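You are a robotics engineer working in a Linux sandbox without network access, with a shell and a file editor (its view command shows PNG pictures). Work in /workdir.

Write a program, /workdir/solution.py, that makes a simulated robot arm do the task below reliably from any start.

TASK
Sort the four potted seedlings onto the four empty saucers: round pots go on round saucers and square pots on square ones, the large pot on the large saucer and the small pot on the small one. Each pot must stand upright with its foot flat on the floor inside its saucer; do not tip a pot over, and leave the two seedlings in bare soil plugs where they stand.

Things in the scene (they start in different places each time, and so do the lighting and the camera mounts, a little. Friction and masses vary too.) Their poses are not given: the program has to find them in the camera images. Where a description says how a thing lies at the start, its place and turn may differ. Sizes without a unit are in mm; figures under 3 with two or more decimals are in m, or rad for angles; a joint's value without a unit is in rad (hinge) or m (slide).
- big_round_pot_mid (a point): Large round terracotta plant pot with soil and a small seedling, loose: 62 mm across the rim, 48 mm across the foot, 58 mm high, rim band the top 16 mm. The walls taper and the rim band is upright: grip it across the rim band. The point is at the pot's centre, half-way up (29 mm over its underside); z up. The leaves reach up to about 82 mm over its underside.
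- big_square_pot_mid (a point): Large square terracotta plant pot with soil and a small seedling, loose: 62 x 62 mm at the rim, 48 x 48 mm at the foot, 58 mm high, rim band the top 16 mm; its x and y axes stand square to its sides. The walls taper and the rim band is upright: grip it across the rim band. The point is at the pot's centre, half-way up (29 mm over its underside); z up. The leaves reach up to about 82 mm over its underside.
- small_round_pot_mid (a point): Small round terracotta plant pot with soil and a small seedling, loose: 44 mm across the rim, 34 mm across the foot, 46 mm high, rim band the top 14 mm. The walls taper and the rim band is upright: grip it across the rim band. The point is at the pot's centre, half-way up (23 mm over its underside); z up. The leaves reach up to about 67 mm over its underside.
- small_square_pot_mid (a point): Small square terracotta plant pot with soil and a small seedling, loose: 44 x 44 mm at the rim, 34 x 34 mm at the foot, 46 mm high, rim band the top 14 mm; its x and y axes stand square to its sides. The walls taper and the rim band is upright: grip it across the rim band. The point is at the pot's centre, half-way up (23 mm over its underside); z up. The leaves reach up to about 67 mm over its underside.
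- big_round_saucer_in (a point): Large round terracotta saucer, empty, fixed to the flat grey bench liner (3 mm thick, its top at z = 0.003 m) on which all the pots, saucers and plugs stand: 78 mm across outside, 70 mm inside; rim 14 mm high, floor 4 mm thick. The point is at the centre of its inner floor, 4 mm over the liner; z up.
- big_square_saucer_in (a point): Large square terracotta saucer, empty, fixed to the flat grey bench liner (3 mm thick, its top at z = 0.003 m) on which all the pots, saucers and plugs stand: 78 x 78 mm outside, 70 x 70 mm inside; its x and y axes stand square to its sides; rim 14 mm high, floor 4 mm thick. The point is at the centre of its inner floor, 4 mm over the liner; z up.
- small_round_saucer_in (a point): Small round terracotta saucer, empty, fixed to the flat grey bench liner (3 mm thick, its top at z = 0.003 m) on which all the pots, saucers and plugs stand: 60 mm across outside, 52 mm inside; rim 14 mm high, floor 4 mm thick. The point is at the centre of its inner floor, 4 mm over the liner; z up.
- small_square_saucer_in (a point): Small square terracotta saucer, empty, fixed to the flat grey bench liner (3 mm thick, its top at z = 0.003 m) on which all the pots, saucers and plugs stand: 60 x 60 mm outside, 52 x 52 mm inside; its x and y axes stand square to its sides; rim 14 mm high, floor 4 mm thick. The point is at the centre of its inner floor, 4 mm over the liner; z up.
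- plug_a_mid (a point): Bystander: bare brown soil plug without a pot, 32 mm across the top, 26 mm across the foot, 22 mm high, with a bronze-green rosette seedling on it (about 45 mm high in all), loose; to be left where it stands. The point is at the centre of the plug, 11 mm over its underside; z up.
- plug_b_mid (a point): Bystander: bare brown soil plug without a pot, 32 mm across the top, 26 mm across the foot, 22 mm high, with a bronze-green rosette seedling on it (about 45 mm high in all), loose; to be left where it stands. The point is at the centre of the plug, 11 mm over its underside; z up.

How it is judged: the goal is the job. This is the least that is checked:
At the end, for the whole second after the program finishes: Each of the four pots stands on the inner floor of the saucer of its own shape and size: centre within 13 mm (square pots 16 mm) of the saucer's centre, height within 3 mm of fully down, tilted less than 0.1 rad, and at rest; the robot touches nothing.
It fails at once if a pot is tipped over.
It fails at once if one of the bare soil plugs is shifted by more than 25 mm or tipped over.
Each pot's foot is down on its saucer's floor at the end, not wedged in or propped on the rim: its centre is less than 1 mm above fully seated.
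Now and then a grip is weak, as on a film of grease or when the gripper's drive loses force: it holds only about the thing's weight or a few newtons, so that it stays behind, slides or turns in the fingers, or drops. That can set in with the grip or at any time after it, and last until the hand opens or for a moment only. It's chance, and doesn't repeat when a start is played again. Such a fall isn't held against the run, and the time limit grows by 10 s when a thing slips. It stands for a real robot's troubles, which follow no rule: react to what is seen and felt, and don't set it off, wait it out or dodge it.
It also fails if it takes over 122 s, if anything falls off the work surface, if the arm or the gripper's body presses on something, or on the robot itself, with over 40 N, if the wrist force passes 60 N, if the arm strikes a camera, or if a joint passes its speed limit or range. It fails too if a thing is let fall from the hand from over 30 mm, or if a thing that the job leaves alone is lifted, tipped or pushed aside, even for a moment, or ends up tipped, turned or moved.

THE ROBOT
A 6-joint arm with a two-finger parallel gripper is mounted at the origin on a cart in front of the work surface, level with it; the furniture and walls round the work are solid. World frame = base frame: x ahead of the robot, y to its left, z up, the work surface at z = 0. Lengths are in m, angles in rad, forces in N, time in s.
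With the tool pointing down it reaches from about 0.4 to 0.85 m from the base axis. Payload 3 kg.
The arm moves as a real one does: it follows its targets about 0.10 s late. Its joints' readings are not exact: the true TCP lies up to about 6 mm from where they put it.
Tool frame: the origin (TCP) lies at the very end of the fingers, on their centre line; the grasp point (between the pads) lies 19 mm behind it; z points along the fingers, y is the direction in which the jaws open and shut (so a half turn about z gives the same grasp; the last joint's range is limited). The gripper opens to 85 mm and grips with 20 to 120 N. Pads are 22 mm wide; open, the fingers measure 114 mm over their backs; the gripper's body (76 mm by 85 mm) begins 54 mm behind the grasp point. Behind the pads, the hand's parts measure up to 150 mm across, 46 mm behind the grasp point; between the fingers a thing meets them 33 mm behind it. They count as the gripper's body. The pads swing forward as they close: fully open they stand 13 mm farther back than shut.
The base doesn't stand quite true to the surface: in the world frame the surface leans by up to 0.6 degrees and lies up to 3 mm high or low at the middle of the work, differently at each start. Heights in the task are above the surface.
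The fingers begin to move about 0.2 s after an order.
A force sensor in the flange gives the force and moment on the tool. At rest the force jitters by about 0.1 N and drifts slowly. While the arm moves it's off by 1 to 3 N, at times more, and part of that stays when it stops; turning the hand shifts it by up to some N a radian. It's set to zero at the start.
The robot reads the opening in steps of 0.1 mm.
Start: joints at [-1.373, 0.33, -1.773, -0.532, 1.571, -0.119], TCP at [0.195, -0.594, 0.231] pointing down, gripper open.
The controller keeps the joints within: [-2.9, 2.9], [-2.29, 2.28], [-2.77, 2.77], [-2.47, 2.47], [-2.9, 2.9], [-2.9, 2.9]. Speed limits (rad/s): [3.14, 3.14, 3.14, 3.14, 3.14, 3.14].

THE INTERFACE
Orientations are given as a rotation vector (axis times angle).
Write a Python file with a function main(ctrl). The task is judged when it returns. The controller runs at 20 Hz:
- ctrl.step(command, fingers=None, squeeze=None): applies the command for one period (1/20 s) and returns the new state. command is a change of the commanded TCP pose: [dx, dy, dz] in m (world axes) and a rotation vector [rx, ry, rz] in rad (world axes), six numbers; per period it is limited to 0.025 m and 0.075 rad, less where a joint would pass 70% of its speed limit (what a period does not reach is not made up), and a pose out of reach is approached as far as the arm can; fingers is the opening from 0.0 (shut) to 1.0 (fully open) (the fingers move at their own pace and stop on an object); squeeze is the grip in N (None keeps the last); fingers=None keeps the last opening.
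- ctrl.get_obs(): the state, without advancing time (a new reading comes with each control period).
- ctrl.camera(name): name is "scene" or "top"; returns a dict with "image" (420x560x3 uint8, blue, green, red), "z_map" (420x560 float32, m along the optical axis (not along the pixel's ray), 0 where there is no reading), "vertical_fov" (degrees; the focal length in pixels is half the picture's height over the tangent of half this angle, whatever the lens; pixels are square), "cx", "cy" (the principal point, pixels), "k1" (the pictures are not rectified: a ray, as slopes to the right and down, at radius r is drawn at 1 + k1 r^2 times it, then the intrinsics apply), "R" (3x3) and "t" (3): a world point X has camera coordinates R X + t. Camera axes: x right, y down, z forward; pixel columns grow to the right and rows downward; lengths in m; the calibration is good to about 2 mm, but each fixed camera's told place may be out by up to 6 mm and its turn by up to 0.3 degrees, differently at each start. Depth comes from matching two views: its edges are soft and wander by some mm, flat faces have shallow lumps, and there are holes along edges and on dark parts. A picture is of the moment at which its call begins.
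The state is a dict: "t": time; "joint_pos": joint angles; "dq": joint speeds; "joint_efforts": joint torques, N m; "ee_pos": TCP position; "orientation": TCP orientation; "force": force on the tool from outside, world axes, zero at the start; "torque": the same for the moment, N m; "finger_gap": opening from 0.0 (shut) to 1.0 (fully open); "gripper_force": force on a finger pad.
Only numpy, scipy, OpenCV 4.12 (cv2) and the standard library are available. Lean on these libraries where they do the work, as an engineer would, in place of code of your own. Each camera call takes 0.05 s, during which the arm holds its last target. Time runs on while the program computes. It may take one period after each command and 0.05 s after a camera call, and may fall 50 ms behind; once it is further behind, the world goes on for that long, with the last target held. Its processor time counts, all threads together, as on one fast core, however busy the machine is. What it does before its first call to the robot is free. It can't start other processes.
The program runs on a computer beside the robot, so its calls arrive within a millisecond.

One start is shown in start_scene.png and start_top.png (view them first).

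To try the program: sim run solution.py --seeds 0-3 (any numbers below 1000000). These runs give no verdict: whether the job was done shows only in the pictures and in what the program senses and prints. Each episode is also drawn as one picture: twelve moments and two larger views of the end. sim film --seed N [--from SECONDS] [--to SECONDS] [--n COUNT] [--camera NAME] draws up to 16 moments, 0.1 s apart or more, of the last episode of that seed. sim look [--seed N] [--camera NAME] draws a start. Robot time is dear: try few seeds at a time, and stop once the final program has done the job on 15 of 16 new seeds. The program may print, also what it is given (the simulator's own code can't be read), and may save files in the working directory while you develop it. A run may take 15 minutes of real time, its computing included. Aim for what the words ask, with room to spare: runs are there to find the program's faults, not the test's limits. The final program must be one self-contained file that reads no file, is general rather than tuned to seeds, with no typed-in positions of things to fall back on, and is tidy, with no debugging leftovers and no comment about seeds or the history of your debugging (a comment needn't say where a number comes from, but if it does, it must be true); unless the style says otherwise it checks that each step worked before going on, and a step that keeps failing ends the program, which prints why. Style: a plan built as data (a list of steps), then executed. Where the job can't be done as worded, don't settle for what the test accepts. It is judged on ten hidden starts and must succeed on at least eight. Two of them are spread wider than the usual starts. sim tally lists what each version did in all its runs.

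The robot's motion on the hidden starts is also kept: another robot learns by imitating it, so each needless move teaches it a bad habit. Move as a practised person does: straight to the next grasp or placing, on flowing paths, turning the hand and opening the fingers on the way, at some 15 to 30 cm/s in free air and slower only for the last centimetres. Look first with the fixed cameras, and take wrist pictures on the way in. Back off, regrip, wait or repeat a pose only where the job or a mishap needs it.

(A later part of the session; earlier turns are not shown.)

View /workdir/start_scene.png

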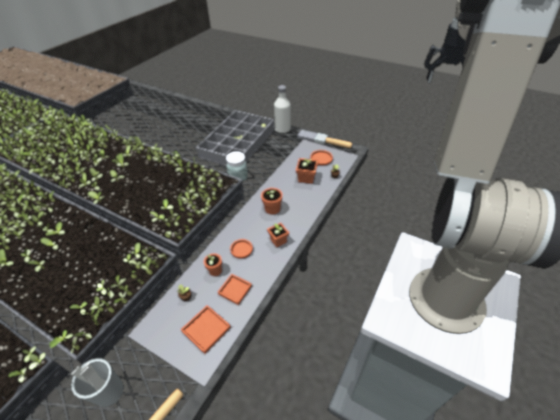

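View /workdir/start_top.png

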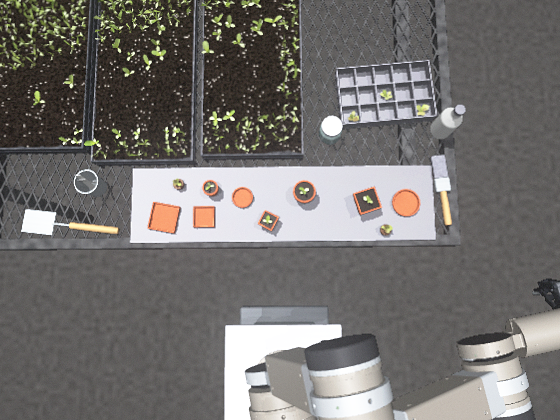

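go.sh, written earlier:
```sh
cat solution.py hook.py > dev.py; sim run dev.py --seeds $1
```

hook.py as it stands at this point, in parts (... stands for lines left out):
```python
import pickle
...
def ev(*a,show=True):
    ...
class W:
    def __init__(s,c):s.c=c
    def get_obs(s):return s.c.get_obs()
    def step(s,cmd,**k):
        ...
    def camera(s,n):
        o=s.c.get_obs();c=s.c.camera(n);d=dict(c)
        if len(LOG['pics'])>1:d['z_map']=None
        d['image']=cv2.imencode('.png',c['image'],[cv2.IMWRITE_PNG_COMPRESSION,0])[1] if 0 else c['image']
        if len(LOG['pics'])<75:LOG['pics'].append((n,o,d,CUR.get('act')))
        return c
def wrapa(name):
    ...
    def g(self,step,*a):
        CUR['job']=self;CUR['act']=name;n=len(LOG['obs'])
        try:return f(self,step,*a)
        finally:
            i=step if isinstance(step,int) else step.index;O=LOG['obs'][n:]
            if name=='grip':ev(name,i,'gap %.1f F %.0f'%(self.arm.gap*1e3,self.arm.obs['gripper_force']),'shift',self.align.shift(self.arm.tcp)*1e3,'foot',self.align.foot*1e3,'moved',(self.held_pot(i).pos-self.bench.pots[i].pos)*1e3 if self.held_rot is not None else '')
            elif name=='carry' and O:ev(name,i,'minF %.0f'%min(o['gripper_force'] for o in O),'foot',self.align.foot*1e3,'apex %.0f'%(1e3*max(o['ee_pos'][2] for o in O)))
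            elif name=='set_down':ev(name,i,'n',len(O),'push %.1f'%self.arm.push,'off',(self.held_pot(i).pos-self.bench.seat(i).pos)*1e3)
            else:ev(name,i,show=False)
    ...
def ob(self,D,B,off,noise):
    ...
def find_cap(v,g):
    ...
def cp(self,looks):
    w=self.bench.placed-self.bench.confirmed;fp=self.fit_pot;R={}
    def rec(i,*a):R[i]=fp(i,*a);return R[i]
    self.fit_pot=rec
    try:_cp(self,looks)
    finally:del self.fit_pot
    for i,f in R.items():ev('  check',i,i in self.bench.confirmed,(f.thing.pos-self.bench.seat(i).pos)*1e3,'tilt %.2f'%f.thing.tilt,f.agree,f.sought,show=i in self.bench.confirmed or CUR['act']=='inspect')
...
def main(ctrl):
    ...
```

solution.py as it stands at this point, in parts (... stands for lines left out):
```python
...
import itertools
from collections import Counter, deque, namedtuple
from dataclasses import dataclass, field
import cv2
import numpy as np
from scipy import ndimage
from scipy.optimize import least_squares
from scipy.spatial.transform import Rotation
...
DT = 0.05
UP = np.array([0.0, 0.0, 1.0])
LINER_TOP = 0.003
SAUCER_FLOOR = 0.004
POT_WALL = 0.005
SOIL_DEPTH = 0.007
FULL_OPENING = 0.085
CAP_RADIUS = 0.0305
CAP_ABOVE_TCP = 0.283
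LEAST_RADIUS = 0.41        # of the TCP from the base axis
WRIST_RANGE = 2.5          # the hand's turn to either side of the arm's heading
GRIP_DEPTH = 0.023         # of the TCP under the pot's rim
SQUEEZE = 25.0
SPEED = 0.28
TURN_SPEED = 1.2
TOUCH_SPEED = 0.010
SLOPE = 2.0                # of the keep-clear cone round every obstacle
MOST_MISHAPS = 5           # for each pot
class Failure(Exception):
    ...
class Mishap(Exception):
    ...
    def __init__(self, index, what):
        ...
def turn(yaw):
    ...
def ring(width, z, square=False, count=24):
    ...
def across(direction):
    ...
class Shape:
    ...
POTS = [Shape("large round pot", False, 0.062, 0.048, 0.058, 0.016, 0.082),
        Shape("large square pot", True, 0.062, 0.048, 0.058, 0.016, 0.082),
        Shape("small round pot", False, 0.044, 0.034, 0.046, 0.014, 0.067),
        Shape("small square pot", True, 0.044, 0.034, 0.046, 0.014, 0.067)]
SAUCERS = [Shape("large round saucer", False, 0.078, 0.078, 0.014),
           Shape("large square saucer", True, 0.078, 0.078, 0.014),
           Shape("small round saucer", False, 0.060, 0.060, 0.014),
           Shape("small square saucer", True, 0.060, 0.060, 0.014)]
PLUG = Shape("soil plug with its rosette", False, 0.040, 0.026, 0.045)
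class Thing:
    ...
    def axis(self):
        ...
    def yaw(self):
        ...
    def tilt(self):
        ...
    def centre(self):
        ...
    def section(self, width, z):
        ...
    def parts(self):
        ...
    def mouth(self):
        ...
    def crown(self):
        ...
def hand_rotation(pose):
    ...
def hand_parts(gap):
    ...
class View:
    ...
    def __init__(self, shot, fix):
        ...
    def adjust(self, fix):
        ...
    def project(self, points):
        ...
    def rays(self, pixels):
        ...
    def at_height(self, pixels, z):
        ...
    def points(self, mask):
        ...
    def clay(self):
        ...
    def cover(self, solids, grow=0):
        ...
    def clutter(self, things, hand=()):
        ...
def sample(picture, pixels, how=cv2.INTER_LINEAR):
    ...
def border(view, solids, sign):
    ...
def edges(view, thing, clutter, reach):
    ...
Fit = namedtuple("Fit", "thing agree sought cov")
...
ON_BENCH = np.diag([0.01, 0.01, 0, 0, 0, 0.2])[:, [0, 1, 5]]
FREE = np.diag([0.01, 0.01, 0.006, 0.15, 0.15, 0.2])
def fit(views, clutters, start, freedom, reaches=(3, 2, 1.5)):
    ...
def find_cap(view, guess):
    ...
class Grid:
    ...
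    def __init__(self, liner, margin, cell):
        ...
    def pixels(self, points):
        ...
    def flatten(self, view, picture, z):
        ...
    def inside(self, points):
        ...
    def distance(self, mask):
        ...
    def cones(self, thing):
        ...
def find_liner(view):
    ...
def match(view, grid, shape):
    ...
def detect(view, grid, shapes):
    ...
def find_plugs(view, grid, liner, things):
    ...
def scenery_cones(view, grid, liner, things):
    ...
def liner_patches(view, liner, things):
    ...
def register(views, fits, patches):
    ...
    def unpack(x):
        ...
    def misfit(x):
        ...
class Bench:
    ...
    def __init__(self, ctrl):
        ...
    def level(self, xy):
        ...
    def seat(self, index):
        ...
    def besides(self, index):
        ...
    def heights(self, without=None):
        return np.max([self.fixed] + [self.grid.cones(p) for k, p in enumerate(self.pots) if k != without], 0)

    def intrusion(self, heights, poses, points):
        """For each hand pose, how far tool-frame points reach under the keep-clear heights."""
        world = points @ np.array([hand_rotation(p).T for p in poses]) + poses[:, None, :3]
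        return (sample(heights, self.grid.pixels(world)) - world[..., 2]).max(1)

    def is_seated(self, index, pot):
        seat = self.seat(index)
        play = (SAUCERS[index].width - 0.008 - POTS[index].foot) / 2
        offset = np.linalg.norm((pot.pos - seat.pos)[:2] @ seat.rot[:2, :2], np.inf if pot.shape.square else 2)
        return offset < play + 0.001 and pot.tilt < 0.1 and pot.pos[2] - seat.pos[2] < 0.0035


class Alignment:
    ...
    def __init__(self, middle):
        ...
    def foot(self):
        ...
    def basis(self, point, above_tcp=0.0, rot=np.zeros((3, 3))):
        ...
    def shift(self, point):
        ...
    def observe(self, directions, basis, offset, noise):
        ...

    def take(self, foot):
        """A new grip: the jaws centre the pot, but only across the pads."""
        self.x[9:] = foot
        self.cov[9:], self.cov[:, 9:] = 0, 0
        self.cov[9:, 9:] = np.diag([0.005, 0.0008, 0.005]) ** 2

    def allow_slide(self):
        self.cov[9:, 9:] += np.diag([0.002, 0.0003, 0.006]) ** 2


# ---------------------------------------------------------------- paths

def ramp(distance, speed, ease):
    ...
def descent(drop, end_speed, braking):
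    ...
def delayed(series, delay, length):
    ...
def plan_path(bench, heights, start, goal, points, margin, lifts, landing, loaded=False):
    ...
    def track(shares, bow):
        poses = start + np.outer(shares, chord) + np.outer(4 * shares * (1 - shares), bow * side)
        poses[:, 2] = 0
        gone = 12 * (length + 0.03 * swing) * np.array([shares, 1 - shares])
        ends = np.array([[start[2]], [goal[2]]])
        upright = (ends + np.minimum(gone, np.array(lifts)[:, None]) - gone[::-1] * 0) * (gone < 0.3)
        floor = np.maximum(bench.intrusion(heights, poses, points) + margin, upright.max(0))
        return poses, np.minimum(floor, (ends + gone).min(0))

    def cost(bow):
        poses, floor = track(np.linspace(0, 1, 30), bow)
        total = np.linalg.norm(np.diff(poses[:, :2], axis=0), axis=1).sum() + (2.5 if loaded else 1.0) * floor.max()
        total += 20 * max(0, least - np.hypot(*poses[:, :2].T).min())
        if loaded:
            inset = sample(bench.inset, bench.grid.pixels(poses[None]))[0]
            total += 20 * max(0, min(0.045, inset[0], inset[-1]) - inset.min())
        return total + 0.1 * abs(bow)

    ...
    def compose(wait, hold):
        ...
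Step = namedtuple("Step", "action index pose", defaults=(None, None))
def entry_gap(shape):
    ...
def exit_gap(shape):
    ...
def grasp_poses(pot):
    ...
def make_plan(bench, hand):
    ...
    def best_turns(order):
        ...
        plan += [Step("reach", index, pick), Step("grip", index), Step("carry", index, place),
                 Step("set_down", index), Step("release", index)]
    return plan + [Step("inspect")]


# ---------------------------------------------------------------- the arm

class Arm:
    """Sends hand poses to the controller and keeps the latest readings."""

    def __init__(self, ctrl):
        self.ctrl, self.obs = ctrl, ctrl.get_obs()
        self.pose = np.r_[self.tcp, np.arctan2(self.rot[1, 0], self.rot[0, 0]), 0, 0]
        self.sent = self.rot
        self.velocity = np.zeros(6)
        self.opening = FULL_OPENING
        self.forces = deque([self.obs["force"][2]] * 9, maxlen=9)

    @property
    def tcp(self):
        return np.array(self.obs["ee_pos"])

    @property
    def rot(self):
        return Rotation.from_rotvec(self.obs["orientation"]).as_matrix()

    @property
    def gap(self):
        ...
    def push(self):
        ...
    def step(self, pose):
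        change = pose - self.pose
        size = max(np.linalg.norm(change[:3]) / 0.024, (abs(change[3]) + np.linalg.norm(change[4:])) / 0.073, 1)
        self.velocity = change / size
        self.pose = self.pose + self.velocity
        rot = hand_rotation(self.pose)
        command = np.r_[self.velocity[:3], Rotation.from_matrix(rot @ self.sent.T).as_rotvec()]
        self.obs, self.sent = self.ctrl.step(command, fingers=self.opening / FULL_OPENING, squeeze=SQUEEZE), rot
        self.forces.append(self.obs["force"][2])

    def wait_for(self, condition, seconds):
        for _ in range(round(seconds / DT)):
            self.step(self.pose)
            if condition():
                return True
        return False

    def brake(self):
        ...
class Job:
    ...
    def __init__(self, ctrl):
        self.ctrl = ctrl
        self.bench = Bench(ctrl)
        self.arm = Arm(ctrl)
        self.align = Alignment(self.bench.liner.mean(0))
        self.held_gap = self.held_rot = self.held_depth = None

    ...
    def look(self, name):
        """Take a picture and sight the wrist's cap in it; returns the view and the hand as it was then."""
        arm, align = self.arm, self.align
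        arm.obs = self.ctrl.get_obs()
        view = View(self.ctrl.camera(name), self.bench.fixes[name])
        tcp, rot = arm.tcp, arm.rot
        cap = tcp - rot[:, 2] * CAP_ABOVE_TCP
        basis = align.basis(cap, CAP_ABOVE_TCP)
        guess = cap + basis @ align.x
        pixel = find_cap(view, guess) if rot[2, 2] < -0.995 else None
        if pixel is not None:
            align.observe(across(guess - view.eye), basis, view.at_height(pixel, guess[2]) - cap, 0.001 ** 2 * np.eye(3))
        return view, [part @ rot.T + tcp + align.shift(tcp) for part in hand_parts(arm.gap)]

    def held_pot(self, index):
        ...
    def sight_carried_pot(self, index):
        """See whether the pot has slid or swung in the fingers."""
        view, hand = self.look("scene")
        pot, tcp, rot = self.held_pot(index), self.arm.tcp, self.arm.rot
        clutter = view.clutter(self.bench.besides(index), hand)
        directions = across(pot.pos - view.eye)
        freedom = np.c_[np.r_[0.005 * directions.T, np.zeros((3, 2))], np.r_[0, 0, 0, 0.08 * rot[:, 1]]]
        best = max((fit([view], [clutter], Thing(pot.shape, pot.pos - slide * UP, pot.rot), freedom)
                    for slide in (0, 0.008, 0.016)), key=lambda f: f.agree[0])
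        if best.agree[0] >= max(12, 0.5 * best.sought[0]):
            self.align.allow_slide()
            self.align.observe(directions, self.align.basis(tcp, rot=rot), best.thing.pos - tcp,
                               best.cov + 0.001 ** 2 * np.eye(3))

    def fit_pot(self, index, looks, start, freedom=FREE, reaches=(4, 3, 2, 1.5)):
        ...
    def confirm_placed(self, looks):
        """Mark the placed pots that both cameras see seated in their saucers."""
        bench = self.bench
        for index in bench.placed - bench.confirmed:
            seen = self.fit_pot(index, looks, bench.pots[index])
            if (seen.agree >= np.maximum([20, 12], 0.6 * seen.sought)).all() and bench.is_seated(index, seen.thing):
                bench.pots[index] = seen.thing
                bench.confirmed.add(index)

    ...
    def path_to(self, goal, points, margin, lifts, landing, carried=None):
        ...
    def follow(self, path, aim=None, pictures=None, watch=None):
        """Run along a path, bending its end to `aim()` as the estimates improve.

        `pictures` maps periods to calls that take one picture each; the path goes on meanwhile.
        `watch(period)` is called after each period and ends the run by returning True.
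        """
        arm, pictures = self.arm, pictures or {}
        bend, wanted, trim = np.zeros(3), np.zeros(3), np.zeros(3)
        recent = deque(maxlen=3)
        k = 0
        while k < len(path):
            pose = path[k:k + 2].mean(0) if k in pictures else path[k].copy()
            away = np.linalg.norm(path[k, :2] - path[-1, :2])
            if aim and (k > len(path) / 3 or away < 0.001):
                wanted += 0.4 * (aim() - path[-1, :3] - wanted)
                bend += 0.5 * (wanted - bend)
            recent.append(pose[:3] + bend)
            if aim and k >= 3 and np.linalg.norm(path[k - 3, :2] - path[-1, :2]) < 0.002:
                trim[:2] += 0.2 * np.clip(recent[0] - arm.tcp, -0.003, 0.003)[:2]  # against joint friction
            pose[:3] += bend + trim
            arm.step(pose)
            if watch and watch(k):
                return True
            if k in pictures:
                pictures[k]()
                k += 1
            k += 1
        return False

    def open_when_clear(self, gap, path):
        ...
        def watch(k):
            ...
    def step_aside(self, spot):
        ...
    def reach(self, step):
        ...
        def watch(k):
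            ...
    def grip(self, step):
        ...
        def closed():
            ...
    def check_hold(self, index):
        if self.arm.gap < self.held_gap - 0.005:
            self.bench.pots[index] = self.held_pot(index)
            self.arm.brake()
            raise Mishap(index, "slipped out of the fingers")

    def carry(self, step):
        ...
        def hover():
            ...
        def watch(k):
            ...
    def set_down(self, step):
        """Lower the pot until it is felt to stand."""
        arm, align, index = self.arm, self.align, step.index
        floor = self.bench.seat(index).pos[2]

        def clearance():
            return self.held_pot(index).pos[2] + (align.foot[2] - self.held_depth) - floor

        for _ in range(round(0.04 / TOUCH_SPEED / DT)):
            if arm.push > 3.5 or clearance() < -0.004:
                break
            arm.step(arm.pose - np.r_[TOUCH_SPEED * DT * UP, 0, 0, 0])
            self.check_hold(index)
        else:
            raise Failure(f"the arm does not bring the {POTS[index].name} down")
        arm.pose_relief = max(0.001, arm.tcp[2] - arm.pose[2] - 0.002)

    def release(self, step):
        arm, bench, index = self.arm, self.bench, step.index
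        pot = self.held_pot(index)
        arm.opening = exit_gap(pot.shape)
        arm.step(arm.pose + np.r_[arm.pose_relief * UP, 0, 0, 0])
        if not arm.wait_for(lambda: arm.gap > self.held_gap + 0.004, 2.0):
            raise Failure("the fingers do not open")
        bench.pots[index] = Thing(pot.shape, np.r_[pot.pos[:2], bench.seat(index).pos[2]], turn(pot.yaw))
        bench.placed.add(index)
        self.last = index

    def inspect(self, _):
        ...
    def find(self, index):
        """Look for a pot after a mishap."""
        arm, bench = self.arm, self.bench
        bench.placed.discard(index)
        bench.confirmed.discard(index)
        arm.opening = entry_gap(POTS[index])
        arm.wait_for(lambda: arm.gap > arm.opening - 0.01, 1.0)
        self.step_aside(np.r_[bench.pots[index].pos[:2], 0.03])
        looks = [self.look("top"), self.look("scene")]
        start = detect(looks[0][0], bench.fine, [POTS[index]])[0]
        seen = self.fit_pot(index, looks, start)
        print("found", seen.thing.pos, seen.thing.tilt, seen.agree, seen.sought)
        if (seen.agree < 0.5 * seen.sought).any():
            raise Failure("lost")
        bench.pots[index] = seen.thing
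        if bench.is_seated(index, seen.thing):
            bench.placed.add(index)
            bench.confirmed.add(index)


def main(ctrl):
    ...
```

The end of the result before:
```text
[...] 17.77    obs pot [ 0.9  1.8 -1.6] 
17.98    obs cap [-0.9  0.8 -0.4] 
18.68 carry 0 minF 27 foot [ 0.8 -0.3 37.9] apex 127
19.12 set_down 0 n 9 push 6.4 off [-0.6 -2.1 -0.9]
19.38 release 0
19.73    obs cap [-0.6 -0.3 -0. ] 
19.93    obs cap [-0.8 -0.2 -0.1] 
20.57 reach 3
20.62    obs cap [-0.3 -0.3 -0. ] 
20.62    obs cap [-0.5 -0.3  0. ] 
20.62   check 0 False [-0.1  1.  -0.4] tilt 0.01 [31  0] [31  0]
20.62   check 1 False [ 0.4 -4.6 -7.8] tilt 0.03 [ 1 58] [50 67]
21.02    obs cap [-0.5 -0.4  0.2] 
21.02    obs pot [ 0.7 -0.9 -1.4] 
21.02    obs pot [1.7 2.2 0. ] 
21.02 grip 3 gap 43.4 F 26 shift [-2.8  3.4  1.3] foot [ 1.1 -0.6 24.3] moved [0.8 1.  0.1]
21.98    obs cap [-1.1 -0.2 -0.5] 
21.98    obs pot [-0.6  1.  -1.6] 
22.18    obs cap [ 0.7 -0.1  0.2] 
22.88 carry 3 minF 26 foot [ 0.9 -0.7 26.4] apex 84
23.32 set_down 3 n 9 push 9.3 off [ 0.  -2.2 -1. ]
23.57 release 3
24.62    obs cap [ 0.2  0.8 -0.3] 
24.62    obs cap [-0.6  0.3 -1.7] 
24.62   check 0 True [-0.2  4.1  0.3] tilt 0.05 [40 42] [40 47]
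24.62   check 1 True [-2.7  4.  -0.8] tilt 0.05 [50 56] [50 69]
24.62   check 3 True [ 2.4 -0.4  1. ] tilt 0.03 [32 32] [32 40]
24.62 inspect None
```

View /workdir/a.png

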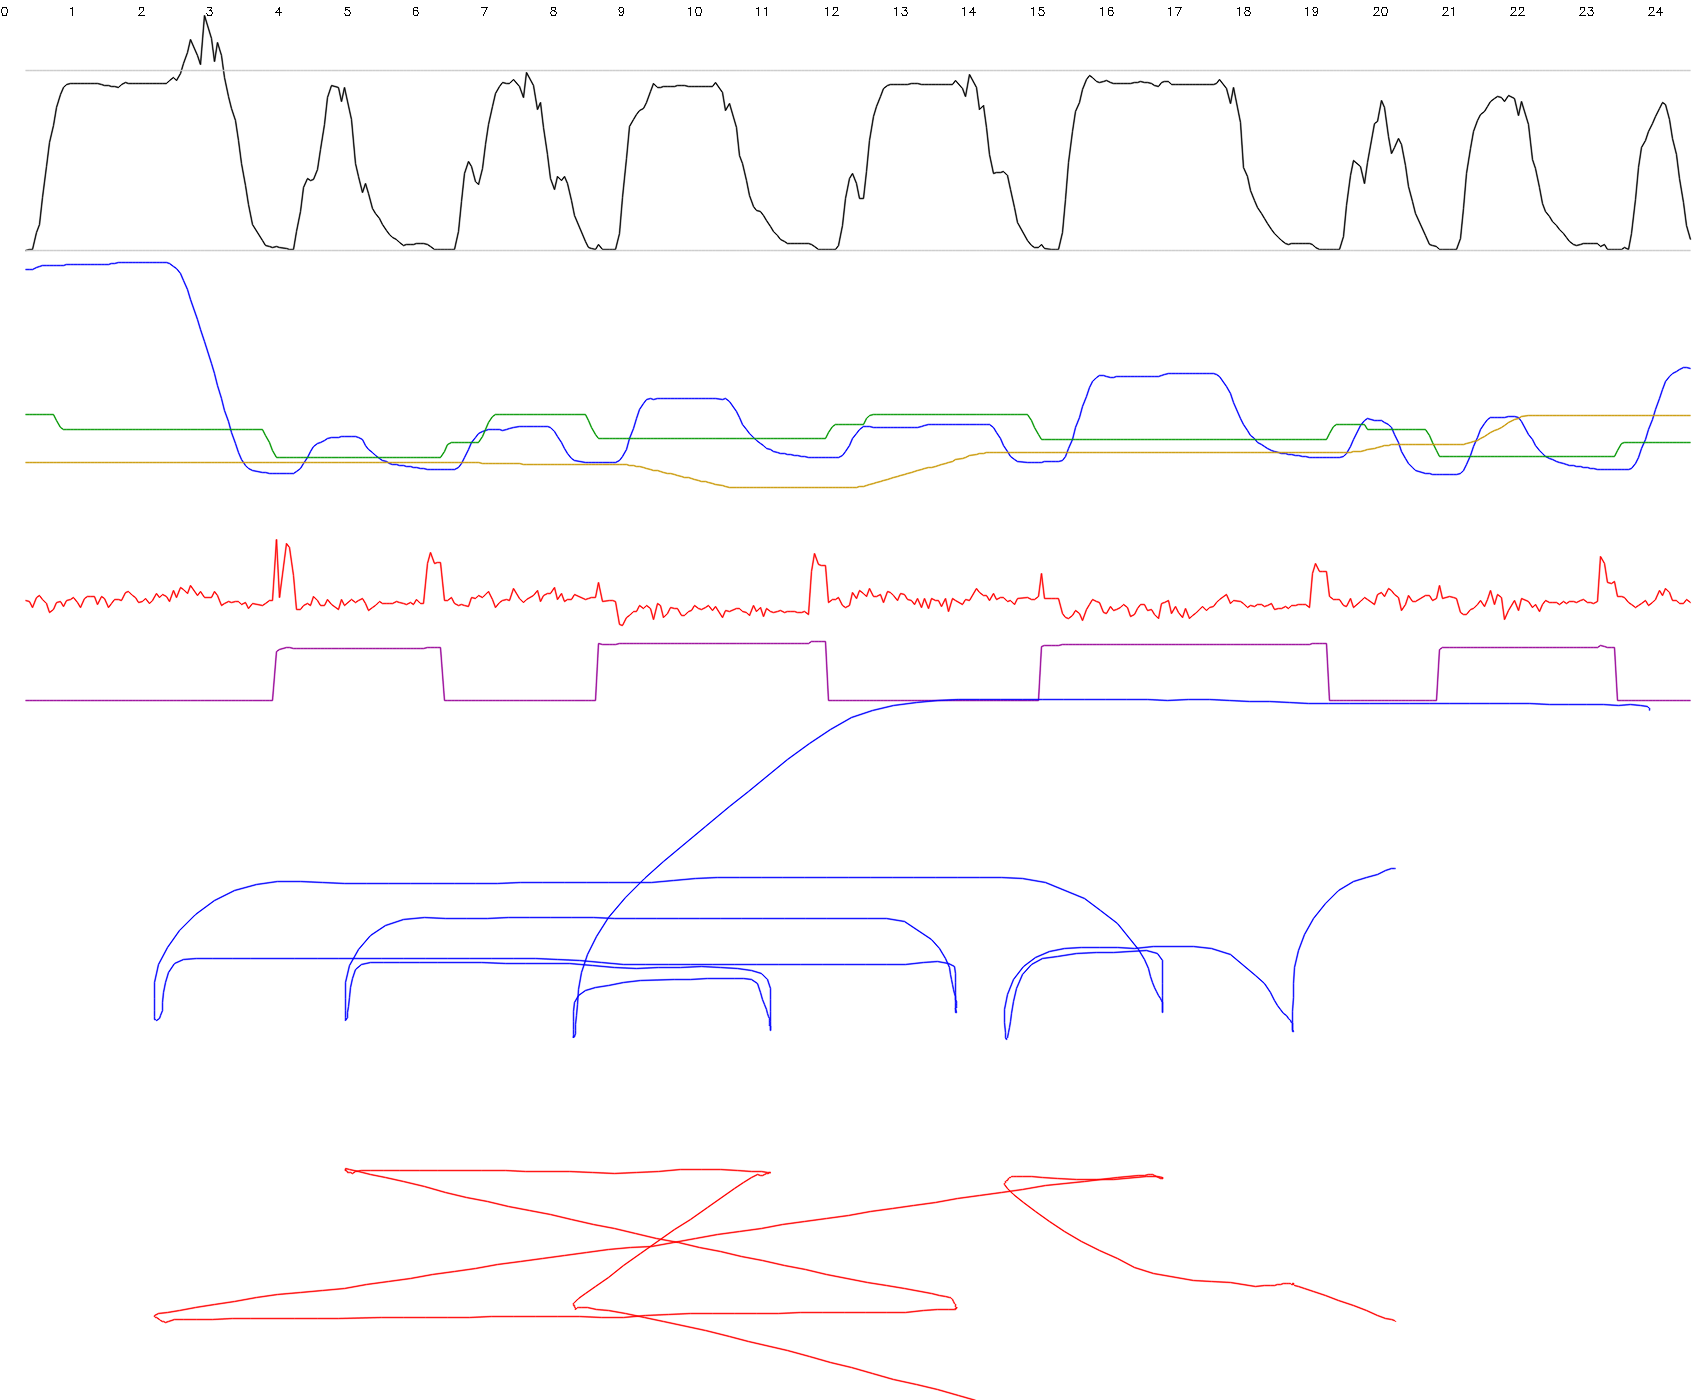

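```bash
cd /workdir; cat > t7.py <<'E'
import pickle,sys,numpy as np
np.set_printoptions(precision=1,suppress=True,linewidth=200)
O=pickle.load(open('logs/%s.pkl'%sys.argv[1],'rb'))['obs']
for a,b in((3.0,4.3),(17.9,19.5),(21.9,23.4)):
    S=[o for o in O if a<o['t']<b];e=S[-3]['cmd'][:3]
    for o in S:print('%.2f'%o['t'],o['act'],(o['cmd'][:3]-e)*1e3,(o['ee_pos']-e)*1e3,o['force'][2].round(1),round(o['finger_gap']*85,1))
    print()
E
python3 t7.py 0288
```

```text
3.08 reach [ -8.3 -31.8  85.5] [-12.  -55.8 110.2] 0.6 70.0
3.12 reach [ -5.5 -20.   72.4] [ -9.1 -44.3 100. ] 1.7 70.0
3.17 reach [ -3.7 -12.3  61.3] [ -5.9 -32.2  88.1] 0.8 70.0
3.23 reach [-2.4 -6.8 50.2] [ -4.  -21.9  75.7] -1.1 70.0
3.27 reach [-1.6 -3.4 39.1] [ -2.9 -14.1  63.7] -0.7 70.0
3.33 reach [-1.1 -1.7 28.1] [-2.1 -8.6 52.1] -0.4 70.0
3.38 reach [-1.  -1.  18.1] [-1.6 -5.1 40.9] -0.4 70.0
3.42 reach [-0.9 -0.9 11. ] [-1.5 -3.2 30.3] -0.3 70.0
3.48 reach [-0.8 -0.5  6.1] [-1.7 -2.2 21.2] -0.3 70.0
3.52 reach [-0.7 -0.2  2.7] [-2.3 -1.7 14. ] -0.9 70.0
3.58 reach [-0.4 -0.1  0.3] [-3.  -1.3  8.7] -0.5 70.0
3.62 reach [ 0.   0.  -0.3] [-3.3 -1.1  4.9] -1.7 70.0
3.67 grip [ 0.   0.  -0.3] [-2.6 -0.9  2.9] -0.6 70.0
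3.83 grip [ 0.   0.  -0.3] [-0.9 -0.4  1.2] -1.2 70.0
3.88 grip [ 0.   0.  -0.3] [-0.6 -0.3  1. ] -0.7 64.2
3.92 grip [ 0.   0.  -0.3] [-0.5 -0.2  0.8] -0.1 57.0
3.98 grip [ 0.   0.  -0.3] [-0.3 -0.1  0.7] -0.1 49.7
4.03 grip [ 0.   0.  -0.3] [-0.1 -0.1  0.7] 12.2 43.0
4.08 grip [ 0.   0.  -0.3] [ 0.1 -0.   0.8] 0.6 42.8
4.17 carry [0. 0. 0.] [0.2 0.  0.7] 11.3 42.8
4.22 carry [0.  0.  1.4] [0.3 0.  0.7] 10.6 42.8
4.28 carry [0.  0.  4.6] [0.3 0.  0.8] 4.9 42.8

17.93 carry [-0.9 14.2 46.9] [-1.2 38.4 64.8] -0.8 60.8
17.98 carry [ 0.1  6.7 35.7] [ 0.4 27.9 56.3] -0.1 60.8
18.07 carry [ 0.6  2.9 26.9] [ 1.7 14.4 39.8] -0.2 60.8
18.12 carry [ 0.7  2.  22.4] [ 2.3 10.9 33.9] -0.6 60.8
18.18 carry [ 0.7  1.8 18.7] [ 2.6  8.6 28.2] -1.4 60.8
18.23 carry [ 0.4  1.1 15.6] [ 2.7  7.2 23.5] -1.0 60.8
18.27 carry [-0.   0.4 13. ] [ 2.4  5.8 19.6] -1.4 60.8
18.32 carry [-0.4 -0.2 10.9] [ 1.9  4.4 16.4] -1.0 60.8
18.38 carry [-0.6 -0.8  9.1] [ 1.3  3.  13.8] -0.9 60.8
18.43 carry [-0.7 -1.1  7.6] [ 0.7  1.8 11.6] -1.3 60.8
18.48 carry [-0.7 -1.1  6.4] [0.2 0.9 9.7] -1.0 60.8
18.52 carry [-0.6 -1.   5.4] [-0.1  0.2  8.1] -0.7 60.8
18.57 carry [-0.4 -0.7  4.6] [-0.3 -0.1  6.8] -1.9 60.8
18.62 carry [-0.2 -0.4  3.9] [-0.4 -0.2  5.7] -1.8 60.8
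18.68 carry [0.  0.  3.5] [-0.3 -0.3  4.9] -1.7 60.8
18.73 set_down [0. 0. 3.] [ 0.1 -0.5  4.6] -1.3 60.8
18.77 set_down [0.  0.  2.5] [ 0.2 -0.6  4.2] -1.6 60.8
18.82 set_down [0. 0. 2.] [ 0.2 -0.6  3.7] -1.2 60.8
18.88 set_down [0.  0.  1.5] [ 0.2 -0.6  3.2] -1.2 60.8
18.93 set_down [0. 0. 1.] [ 0.2 -0.6  2.6] -0.9 60.8
18.98 set_down [0.  0.  0.5] [ 0.1 -0.6  2.1] -0.9 60.8
19.02 set_down [0. 0. 0.] [ 0.1 -0.6  1.6] -0.9 60.8
19.07 set_down [ 0.   0.  -0.5] [ 0.1 -0.6  1.1] -1.4 60.8
19.12 set_down [ 0.  0. -1.] [ 0.1 -0.6  0.6] 5.3 60.8
19.18 release [0. 0. 0.] [ 0.3 -0.7  0.6] 7.3 60.8
19.23 release [0. 0. 0.] [ 0.3 -0.7  0.6] 5.6 60.8
19.27 release [0. 0. 0.] [ 0.3 -0.7  0.6] 5.7 60.8
19.32 release [0. 0. 0.] [ 0.3 -0.7  0.6] 5.7 60.8
19.38 release [0. 0. 0.] [ 0.3 -0.7  0.5] 0.7 66.6
19.43 reach [0.  0.  0.4] [ 0.3 -0.7  0.5] 0.2 73.4
19.48 reach [0.  0.  1.9] [ 0.3 -0.7  0.5] 0.2 75.9

21.93 carry [ 3.9 69.7 55.6] [11.7 98.9 52.7] -3.9 43.4
21.98 carry [ 0.7 50.8 54.7] [ 7.6 86.7 53.8] -2.1 43.4
22.07 carry [-0.9 32.9 50.8] [ 2.6 61.9 54.3] -0.1 43.4
22.12 carry [-1.  22.7 46. ] [ 1.6 50.9 52.6] -2.0 43.4
22.18 carry [-0.7 11.6 36. ] [ 1.  39.  49.1] 0.3 43.4
22.27 carry [-0.2  5.  27.2] [-1.3 23.  35.8] -0.2 43.4
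22.32 carry [-0.1  3.  22.8] [-0.9 17.5 30.6] -1.4 43.4
22.38 carry [-0.   2.3 19.1] [-0.7 13.6 25.2] -0.9 43.4
22.43 carry [ 0.   2.1 16. ] [-0.6 11.3 20.5] -2.3 43.4
22.48 carry [ 0.1  1.5 13.4] [-0.3  9.4 17.1] -1.0 43.4
22.52 carry [ 0.2  0.9 11.3] [ 0.   7.5 14.6] -0.1 43.4
22.57 carry [0.2 0.3 9.5] [ 0.2  5.7 12.4] -0.5 43.4
22.62 carry [ 0.1 -0.3  8.1] [ 0.3  4.1 10.6] -0.6 43.4
22.68 carry [ 0.1 -0.7  6.9] [0.2 2.7 9.1] -0.6 43.4
22.73 carry [ 0.  -0.8  5.9] [0.2 1.5 7.9] -0.9 43.4
22.77 carry [ 0.  -0.7  5. ] [0.1 0.7 6.8] -0.3 43.4
22.82 carry [-0.  -0.4  4.4] [-0.   0.2  5.9] -0.6 43.4
22.88 carry [0. 0. 4.] [-0.1 -0.   5.2] -0.3 43.4
22.93 set_down [0.  0.  3.5] [-0.  -0.1  4.8] -0.3 43.4
22.98 set_down [0. 0. 3.] [ 0.  -0.1  4.4] -0.5 43.4
23.02 set_down [0.  0.  2.5] [ 0.  -0.2  3.9] -0.2 43.4
23.07 set_down [0. 0. 2.] [ 0.  -0.1  3.4] 0.1 43.4
23.12 set_down [0.  0.  1.5] [ 0.  -0.1  2.9] -0.6 43.4
23.18 set_down [0. 0. 1.] [-0.  -0.1  2.4] -0.5 43.4
23.23 set_down [0.  0.  0.5] [-0.1 -0.   1.8] -0.6 43.4
23.27 set_down [0. 0. 0.] [-0.1 -0.   1.3] -0.3 43.4
23.32 set_down [ 0.   0.  -0.5] [ 0.  -0.1  1.1] 8.8 43.4
23.38 release [0.  0.  0.5] [ 0.4 -0.5  1.1] 7.3 43.4
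```

```bash
cd /workdir; cat > t8.py <<'E'
import pickle,sys,numpy as np,glob,cv2
np.set_printoptions(precision=3,suppress=True,linewidth=200)
im=np.full((1500,1700,3),255,'u1')
def line(x,y,c):cv2.polylines(im,[np.c_[x,y].astype(np.int32)],False,c,1,cv2.LINE_AA)
O=pickle.load(open('logs/%s.pkl'%sys.argv[1],'rb'))['obs']
t=np.array([o['t'] for o in O]);T=np.arange(t[0],t[-1],.05)
pol=lambda P:np.c_[np.hypot(P[:,0],P[:,1]),np.arctan2(P[:,1],P[:,0])*.5,P[:,2]]
C=pol(np.array([o['cmd'][:3] for o in O]))[np.searchsorted(t,T+.026)-1]
P=pol(np.array([o['ee_pos'] for o in O]));P=np.array([np.interp(T,t,P[:,i]) for i in range(3)]).T
for i in range(3):
    e=np.roll(C[:,i],2)-P[:,i];v=np.gradient(P[:,i])/.05;X=T/T[-1]*1690
    line(X,250+500*i-e*2e4,(0,0,255));line(X,250+500*i-v*500,(0,0,0));line(X,250+500*i+0*X,(200,200,200))
    D=np.r_[0,np.diff(C[:,i])];A=np.array([np.roll(D,k) for k in range(24)]).T
    h=np.linalg.lstsq(A[25:],(C[:,i]-P[:,i])[25:],rcond=None)[0];print(h,h.sum(),np.std(A[25:]@h-(C[:,i]-P[:,i])[25:]))
cv2.imwrite('a.png',im)
E
python3 t8.py 0288
```

View /workdir/a.png

```text
[ 1.025  0.756  0.345  0.082 -0.162 -0.143 -0.008  0.088  0.154  0.073 -0.012 -0.043 -0.035  0.054  0.09   0.06   0.01  -0.055 -0.079 -0.046  0.018  0.06   0.072  0.045] 2.350467060936245 0.0015658778797951437
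[ 0.959  0.734  0.372  0.115 -0.098 -0.108 -0.045  0.035  0.114  0.083  0.029 -0.015 -0.047 -0.02   0.013  0.031  0.036  0.006 -0.019 -0.023 -0.016  0.003  0.011  0.005] 2.154217665754494 0.0012999911354921025
[ 1.076  0.71   0.272  0.063 -0.068  0.016  0.047  0.023  0.026 -0.013  0.005  0.033  0.021  0.006 -0.027 -0.028  0.006  0.013  0.009  0.014  0.011  0.021  0.021 -0.005] 2.251772035027877 0.001496765994705891
```

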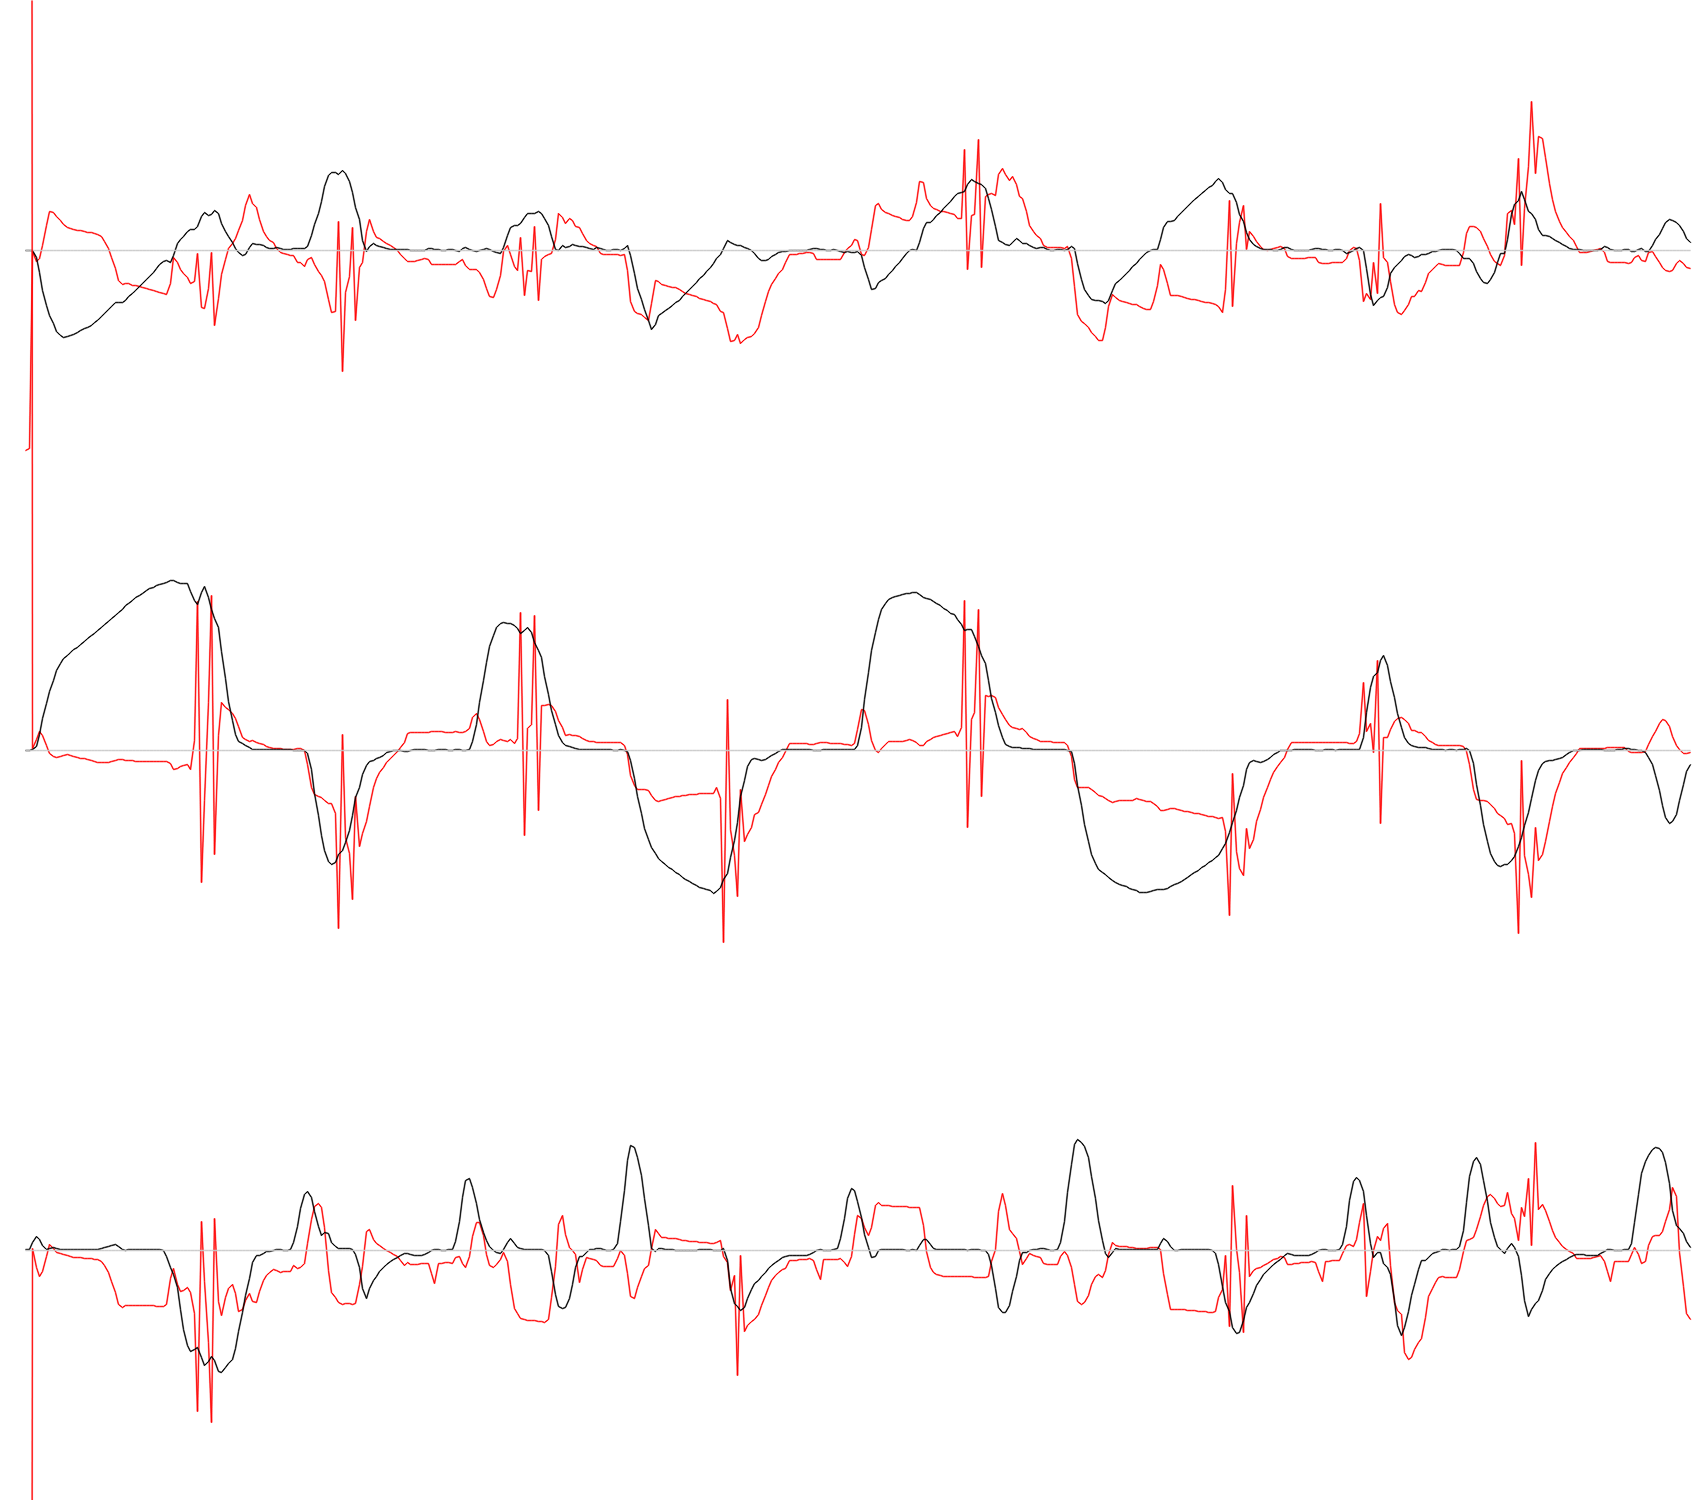

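```bash
cd /workdir; cat > ed1.py <<'E'
s=open('solution.py').read()
def rep(a,b):
    global s
    assert s.count(a)==1,(s.count(a),a);s=s.replace(a,b)
def between(a,b,new):
    global s
    i=s.index(a);j=s.index(b,i);s=s[:i]+new+s[j:]
between("        gone = 12 *","    def cost(bow)",'''        funnel = 12 * (length + 0.03 * swing) * np.array([shares, 1 - shares])
        ends, upright = np.array([[start[2]], [goal[2]]]), np.array(lifts)[:, None]
        lifted = (ends + upright) * ((funnel < 0.3) & (upright > 0))
        floor = np.maximum(bench.intrusion(heights, poses, points) + margin, lifted.max(0))
        return poses, np.minimum(floor, (ends + funnel).min(0))

''')
between("class Arm:","    @property\n    def tcp",'''class Arm:
    """Sends hand poses to the controller and keeps the latest readings."""

    RESPONSE = np.array([0.08, 0.25, 0.40, 0.27, 0.0])  # weights of the last five targets in the TCP's place

    def __init__(self, ctrl):
        self.ctrl, self.obs = ctrl, ctrl.get_obs()
        self.pose = np.r_[self.tcp, np.arctan2(self.rot[1, 0], self.rot[0, 0]), 0, 0]
        self.sent = self.tcp, self.rot
        self.velocity, self.trim = np.zeros(6), np.zeros(3)
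        self.opening = FULL_OPENING
        self.targets = deque([self.tcp] * 5, maxlen=5)
        self.forces = deque([self.obs["force"][2]] * 9, maxlen=9)

''')
between("        rot = hand_rotation(self.pose)\n        command","    def wait_for",'''        pos, rot = self.pose[:3] + self.trim, hand_rotation(self.pose)
        command = np.r_[pos - self.sent[0], Rotation.from_matrix(rot @ self.sent[1].T).as_rotvec()]
        self.obs = self.ctrl.step(command, fingers=self.opening / FULL_OPENING, squeeze=SQUEEZE)
        self.sent = pos, rot
        self.targets.append(self.pose[:3])
        self.forces.append(self.obs["force"][2])
        behind = self.RESPONSE @ self.targets - self.tcp
        if np.linalg.norm(behind) > 0.06:
            raise Failure("the arm does not follow its path")
        # Joint friction leaves the TCP some millimetres off its path; the trim steers it back.
        self.trim[:2] = np.clip(0.92 * self.trim[:2] + 0.2 * behind[:2], -0.006, 0.006)

    def picture(self, name):
        """Take a picture; the readings are those of its moment, and the arm holds its target for a period."""
        self.obs = self.ctrl.get_obs()
        self.targets.append(self.pose[:3])
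        return self.ctrl.camera(name)

''')
rep('''        arm.obs = self.ctrl.get_obs()
        view = View(self.ctrl.camera(name), self.bench.fixes[name])
''','''        view = View(arm.picture(name), self.bench.fixes[name])
''')
rep("        self.ctrl = ctrl\n        self.bench","        self.bench")
rep('''        bend, wanted, trim = np.zeros(3), np.zeros(3), np.zeros(3)
        recent = deque(maxlen=3)
''','''        bend, wanted = np.zeros(3), np.zeros(3)
''')
between("            away = np.linalg.norm(path[k, :2]","            arm.step(pose)",'''            if aim and k > len(path) / 3:
                wanted += 0.4 * (aim() - path[-1, :3] - wanted)
                bend += 0.5 * (wanted - bend)
            pose[:3] += bend
''')
rep('''    def allow_slide(self):
        self.cov[9:, 9:] += np.diag([0.002, 0.0003, 0.006]) ** 2''','''    def allow_slide(self, seen):
        """Loosen the foot's place, the more the farther it is seen from where it was expected."""
        self.cov[9:, 9:] += np.diag([0.0015, 0.0003, 0.0015 if seen < 0.0035 else 0.008]) ** 2''')
rep("self.align.allow_slide()","self.align.allow_slide(np.linalg.norm(directions @ (best.thing.pos - pot.pos)))")
rep("self.held_gap - 0.005","self.held_gap - 0.010")
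rep('''        arm.pose_relief = max(0.001, arm.tcp[2] - arm.pose[2] - 0.002)
''','')
rep("arm.step(arm.pose + np.r_[arm.pose_relief * UP, 0, 0, 0])","arm.step(arm.pose + np.r_[max(0.001, arm.tcp[2] - arm.pose[2] - 0.001) * UP, 0, 0, 0])")
rep("        self.last = index\n","")
rep("pot.tilt < 0.1 and","pot.tilt < 0.13 and")
between("        start = detect(looks","        bench.pots[index] = seen.thing\n        if bench.is_seated",'''        fits = [self.fit_pot(index, looks, guess, reaches=(5, 3, 2, 1.5)) for guess in bench.guesses(index, looks[0][0])]
        seen = max(fits, key=lambda f: (1.5 * f.agree - 0.5 * f.sought).sum())
        if (seen.agree < np.maximum(12, 0.5 * seen.sought)).any():
            raise Failure(f"the {POTS[index].name} cannot be found again")
        if seen.thing.tilt > 0.6:
            raise Failure(f"the {POTS[index].name} lies on its side")
''')
rep('''    def is_seated(self''','''    def guesses(self, index, top):
        """Poses, standing and lying, that a lost pot may have where the top camera sees an unexplained mound."""
        shape, grid = POTS[index], self.grid
        points = top.points(top.cover([self.liner], 15))
        known = sample(self.heights(index), grid.pixels(points[None]))[0]
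        points = points[(points[:, 2] > np.maximum(known + 0.008, 0.025)) & (points[:, 2] < 0.1)]
        cells = np.clip(np.round((points[:, :2] - grid.origin) / grid.cell).astype(int), 0, np.array(grid.shape) - 1)
        mound = np.zeros(grid.shape, np.float32)
        mound[tuple(cells.T)] = 1
        mound = cv2.GaussianBlur(mound, (0, 0), 0.35 * shape.width / grid.cell)
        xy = grid.xy[np.unravel_index(mound.argmax(), grid.shape)]
        lean = np.pi / 2 - np.arctan2(shape.width - shape.foot, 2 * (shape.height - shape.band))
        turns = [turn(yaw) for yaw in np.radians(np.arange(0, 90, 15) if shape.square else [0])]
        turns += [turn(yaw) @ Rotation.from_euler("y", lean).as_matrix() for yaw in np.radians(np.arange(0, 360, 22.5))]
        for rot in turns:
            pot = Thing(shape, np.r_[xy - rot[:2, 2] * shape.height / 2, 0], rot)
            pot.pos[2] = self.level(xy) + SAUCER_FLOOR / 2 - np.concatenate(pot.parts())[:, 2].min()
            yield pot

    def is_seated(self''')
open('solution.py','w').write(s)
h=open('hook.py').read()
h=h.replace("(f.thing.pos-self.bench.seat(i).pos)*1e3,","(f.thing.pos-self.bench.seat(i).pos)*1e3,'rim',((f.thing.pos-self.bench.seat(i).pos+f.thing.axis*f.thing.shape.height)*1e3)[:2],")
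h=h.replace("if len(LOG['pics'])>1:","if len(LOG['pics'])>1 and CUR.get('act')!='find':").replace("<75","<65")
h=h.replace("            else:ev(name,i,show=False)","            elif name=='find':ev(name,i,self.bench.pots[i].pos*1e3,'tilt %.2f'%self.bench.pots[i].tilt)\n            else:ev(name,i,show=False)")
open('hook.py','w').write(h)
E
python3 ed1.py; sh go.sh 2-5
```

```text
seed 2: ran (28.27 s, 0.37 s of it while the program computed)
  peaks (forces smoothed over 0.04 s; joint_speed as a share of its limit): {'wrist_N': 25.27, 'joint_speed': 0.4}
  printed:
    2.58 grip 3 gap 43.4 F 26 shift [ 0.2  2.  -0. ] foot [-0.5  0.2 25. ] moved [1.2 0.3 0.1]
    4.33 carry 3 minF 26 foot [-0.7  0.3 24.8] apex 58
    4.67 set_down 3 n 7 push 6.0 off [-0.2 -0.2 -0.6]
    6.58 grip 2 gap 42.8 F 26 shift [0.2 1.8 0.4] foot [-1.   0.1 24.8] moved [0.6 0.2 0.1]
    8.82 carry 2 minF 26 foot [-1.4  0.4 25.4] apex 60
    9.32 set_down 2 n 10 push 9.8 off [ 1.  -0.2 -1.7]
    10.88   check 3 True [-1.7 -0.  -0.2] rim [ 0.8 -0.4] tilt 0.05 [31 31] [31 38]
    11.28 grip 0 gap 60.8 F 27 shift [-0.2  1.1  0.8] foot [-0.3  0.6 36.3] moved [ 0.2 -0.1  0.1]
    13.12 carry 0 minF 27 foot [-1.3  0.5 38. ] apex 114
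    13.43 set_down 0 n 6 push 16.3 off [-2.3 -0.7 -0.8]
    16.62 grip 1 gap 61.2 F 29 shift [-0.9  2.4  1.4] foot [-1.4 -0.1 36.6] moved [-0.7  1.6  0.1]
    17.32 carry 1 minF 0 foot [-1.4 -0.1 36.6] apex 101
    carry: the large square pot slipped out of the fingers
    19.23 find 1 [528.9 384.6   6.3] tilt 0.00
    21.17 grip 1 gap 61.2 F 30 shift [-1.   2.5  1.4] foot [-1.7 -0.1 35.9] moved [-0.4  0.9  0. ]
    25.02 carry 1 minF 30 foot [-0.6 -0.3 37.9] apex 102
    25.57 set_down 1 n 11 push 17.8 off [-1.  -0.1 -1.6]
    26.87   check 0 True [1.1 0.3 0.4] rim [ 1.6 -0.7] tilt 0.02 [37 53] [37 55]
    26.87   check 1 True [-1.6  3.9 -0.2] rim [-0.1  3. ] tilt 0.03 [51 49] [51 58]
    26.87   check 2 True [-2.1 -1.4 -0.2] rim [ 0.8 -1.4] tilt 0.06 [25 26] [25 29]
    All four pots are seen seated in their saucers.
    log 6838
seed 3: ran (24.97 s, 0.27 s of it while the program computed)
  peaks (forces smoothed over 0.04 s; joint_speed as a share of its limit): {'wrist_N': 15.03, 'joint_speed': 0.48}
  printed:
    4.42 grip 3 gap 43.4 F 26 shift [-1.1 -1.4  4.3] foot [-0.5  0.5 23.7] moved [-0.8 -0.   0. ]
    6.87 carry 3 minF 26 foot [-0.7  0.5 23.7] apex 100
    7.32 set_down 3 n 9 push 10.7 off [-0.2 -1.4  0.4]
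    10.27 grip 2 gap 43.0 F 26 shift [-1.3 -1.4  3.2] foot [-3.4  0.  24.4] moved [-0.   1.1  0.1]
    12.02 carry 2 minF 26 foot [-3.6  0.  24.3] apex 55
    12.42 set_down 2 n 8 push 5.1 off [ 0.1 -0.3 -1.2]
    14.02   check 2 True [-0.8  1.8 -1.6] rim [ 0.9 -1.1] tilt 0.07 [25 26] [25 43]
    14.02   check 3 True [2.1 1.3 0.6] rim [0.6 0.8] tilt 0.03 [32 39] [32 42]
    14.42 grip 0 gap 60.8 F 27 shift [-1.3 -1.5  2.2] foot [-1.2  0.3 35.9] moved [0.  0.7 0. ]
    17.07 carry 0 minF 27 foot [-1.3  0.3 36.1] apex 130
    17.57 set_down 0 n 10 push 9.7 off [ 0.6 -1.7 -1.8]
    19.57 grip 1 gap 61.2 F 28 shift [-1.2 -2.   3.5] foot [-1.5  0.  36.2] moved [0.8 1.3 0.1]
    21.97 carry 1 minF 28 foot [-2.1 -0.2 36.2] apex 127
    22.27 set_down 1 n 6 push 12.0 off [-2.2 -0.1 -0.6]
    23.57   check 0 True [ 0.9  1.9 -0.8] rim [1.5 0.5] tilt 0.03 [37 52] [37 55]
    23.57   check 1 True [-1.5 -1.2 -1.7] rim [-0. -1.] tilt 0.02 [50 39] [50 59]
    All four pots are seen seated in their saucers.
    log 3113
seed 4: ran (26.26 s, 0.26 s of it while the program computed)
  peaks (forces smoothed over 0.04 s; joint_speed as a share of its limit): {'wrist_N': 14.39, 'joint_speed': 0.35}
  printed:
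    2.91 grip 0 gap 60.8 F 27 shift [-3.1 -0.5 -1.3] foot [-1.9  0.3 36.4] moved [-1.1 -0.6  0.1]
    6.61 carry 0 minF 27 foot [-1.   0.6 36.9] apex 126
    7.01 set_down 0 n 8 push 12.5 off [-1.4 -1.  -1.4]
    9.36   check 0 True [-0.4 -3.4 -0.4] rim [-0.  -2.7] tilt 0.01 [39 74] [39 74]
    9.76 grip 1 gap 61.2 F 28 shift [-4.6  0.2 -0.4] foot [-1.9  0.3 35.6] moved [-0.4  0.1  0. ]
    11.51 carry 1 minF 28 foot [-2.   0.5 36. ] apex 75
    12.01 set_down 1 n 10 push 14.6 off [-0.   0.7 -0.3]
    13.96 grip 3 gap 43.4 F 26 shift [-5.4  0.5 -0.8] foot [ 0.1  0.5 24.1] moved [0.6 0.8 0. ]
    16.71 carry 3 minF 26 foot [ 0.2  0.7 24.9] apex 133
    17.11 set_down 3 n 8 push 7.5 off [ 0.3 -1.7 -0.6]
    18.61   check 1 True [ 1.2 -2.3 -1.2] rim [ 0.9 -1.8] tilt 0.01 [49 74] [49 79]
    19.01 grip 2 gap 42.8 F 26 shift [-5.2 -0.1 -1.4] foot [-3.7 -0.1 24.4] moved [-0.3  0.4  0.1]
    21.86 carry 2 minF 26 foot [-3.1  0.2 24.4] apex 82
    22.31 set_down 2 n 9 push 4.8 off [-0.3  0.6 -0.2]
    23.76   check 2 True [-0.4 -2.6 -0.8] rim [ 0.5 -1.6] tilt 0.03 [26 37] [26 42]
    23.76   check 3 False [ 1.8 -0.6  0.4] rim [1.3 0.1] tilt 0.02 [32 11] [32 41]
    24.86   check 3 True [ 0.6  1.  -0.8] rim [ 1.7 -0.2] tilt 0.04 [32 31] [32 40]
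    All four pots are seen seated in their saucers.
    log 6925
seed 5: ran (1.49 s, 0.09 s of it while the program computed)
  peaks (forces smoothed over 0.04 s; joint_speed as a share of its limit): {'wrist_N': 0.03, 'joint_speed': 0.0}
  printed:
    Stopped: the large round saucer is not in sight.
    log 2504
seed 2 drawn, picture: /workdir/pics/film_11_2.png
seed 3 drawn, picture: /workdir/pics/film_11_3.png
seed 4 drawn, picture: /workdir/pics/film_11_4.png
4 run
```

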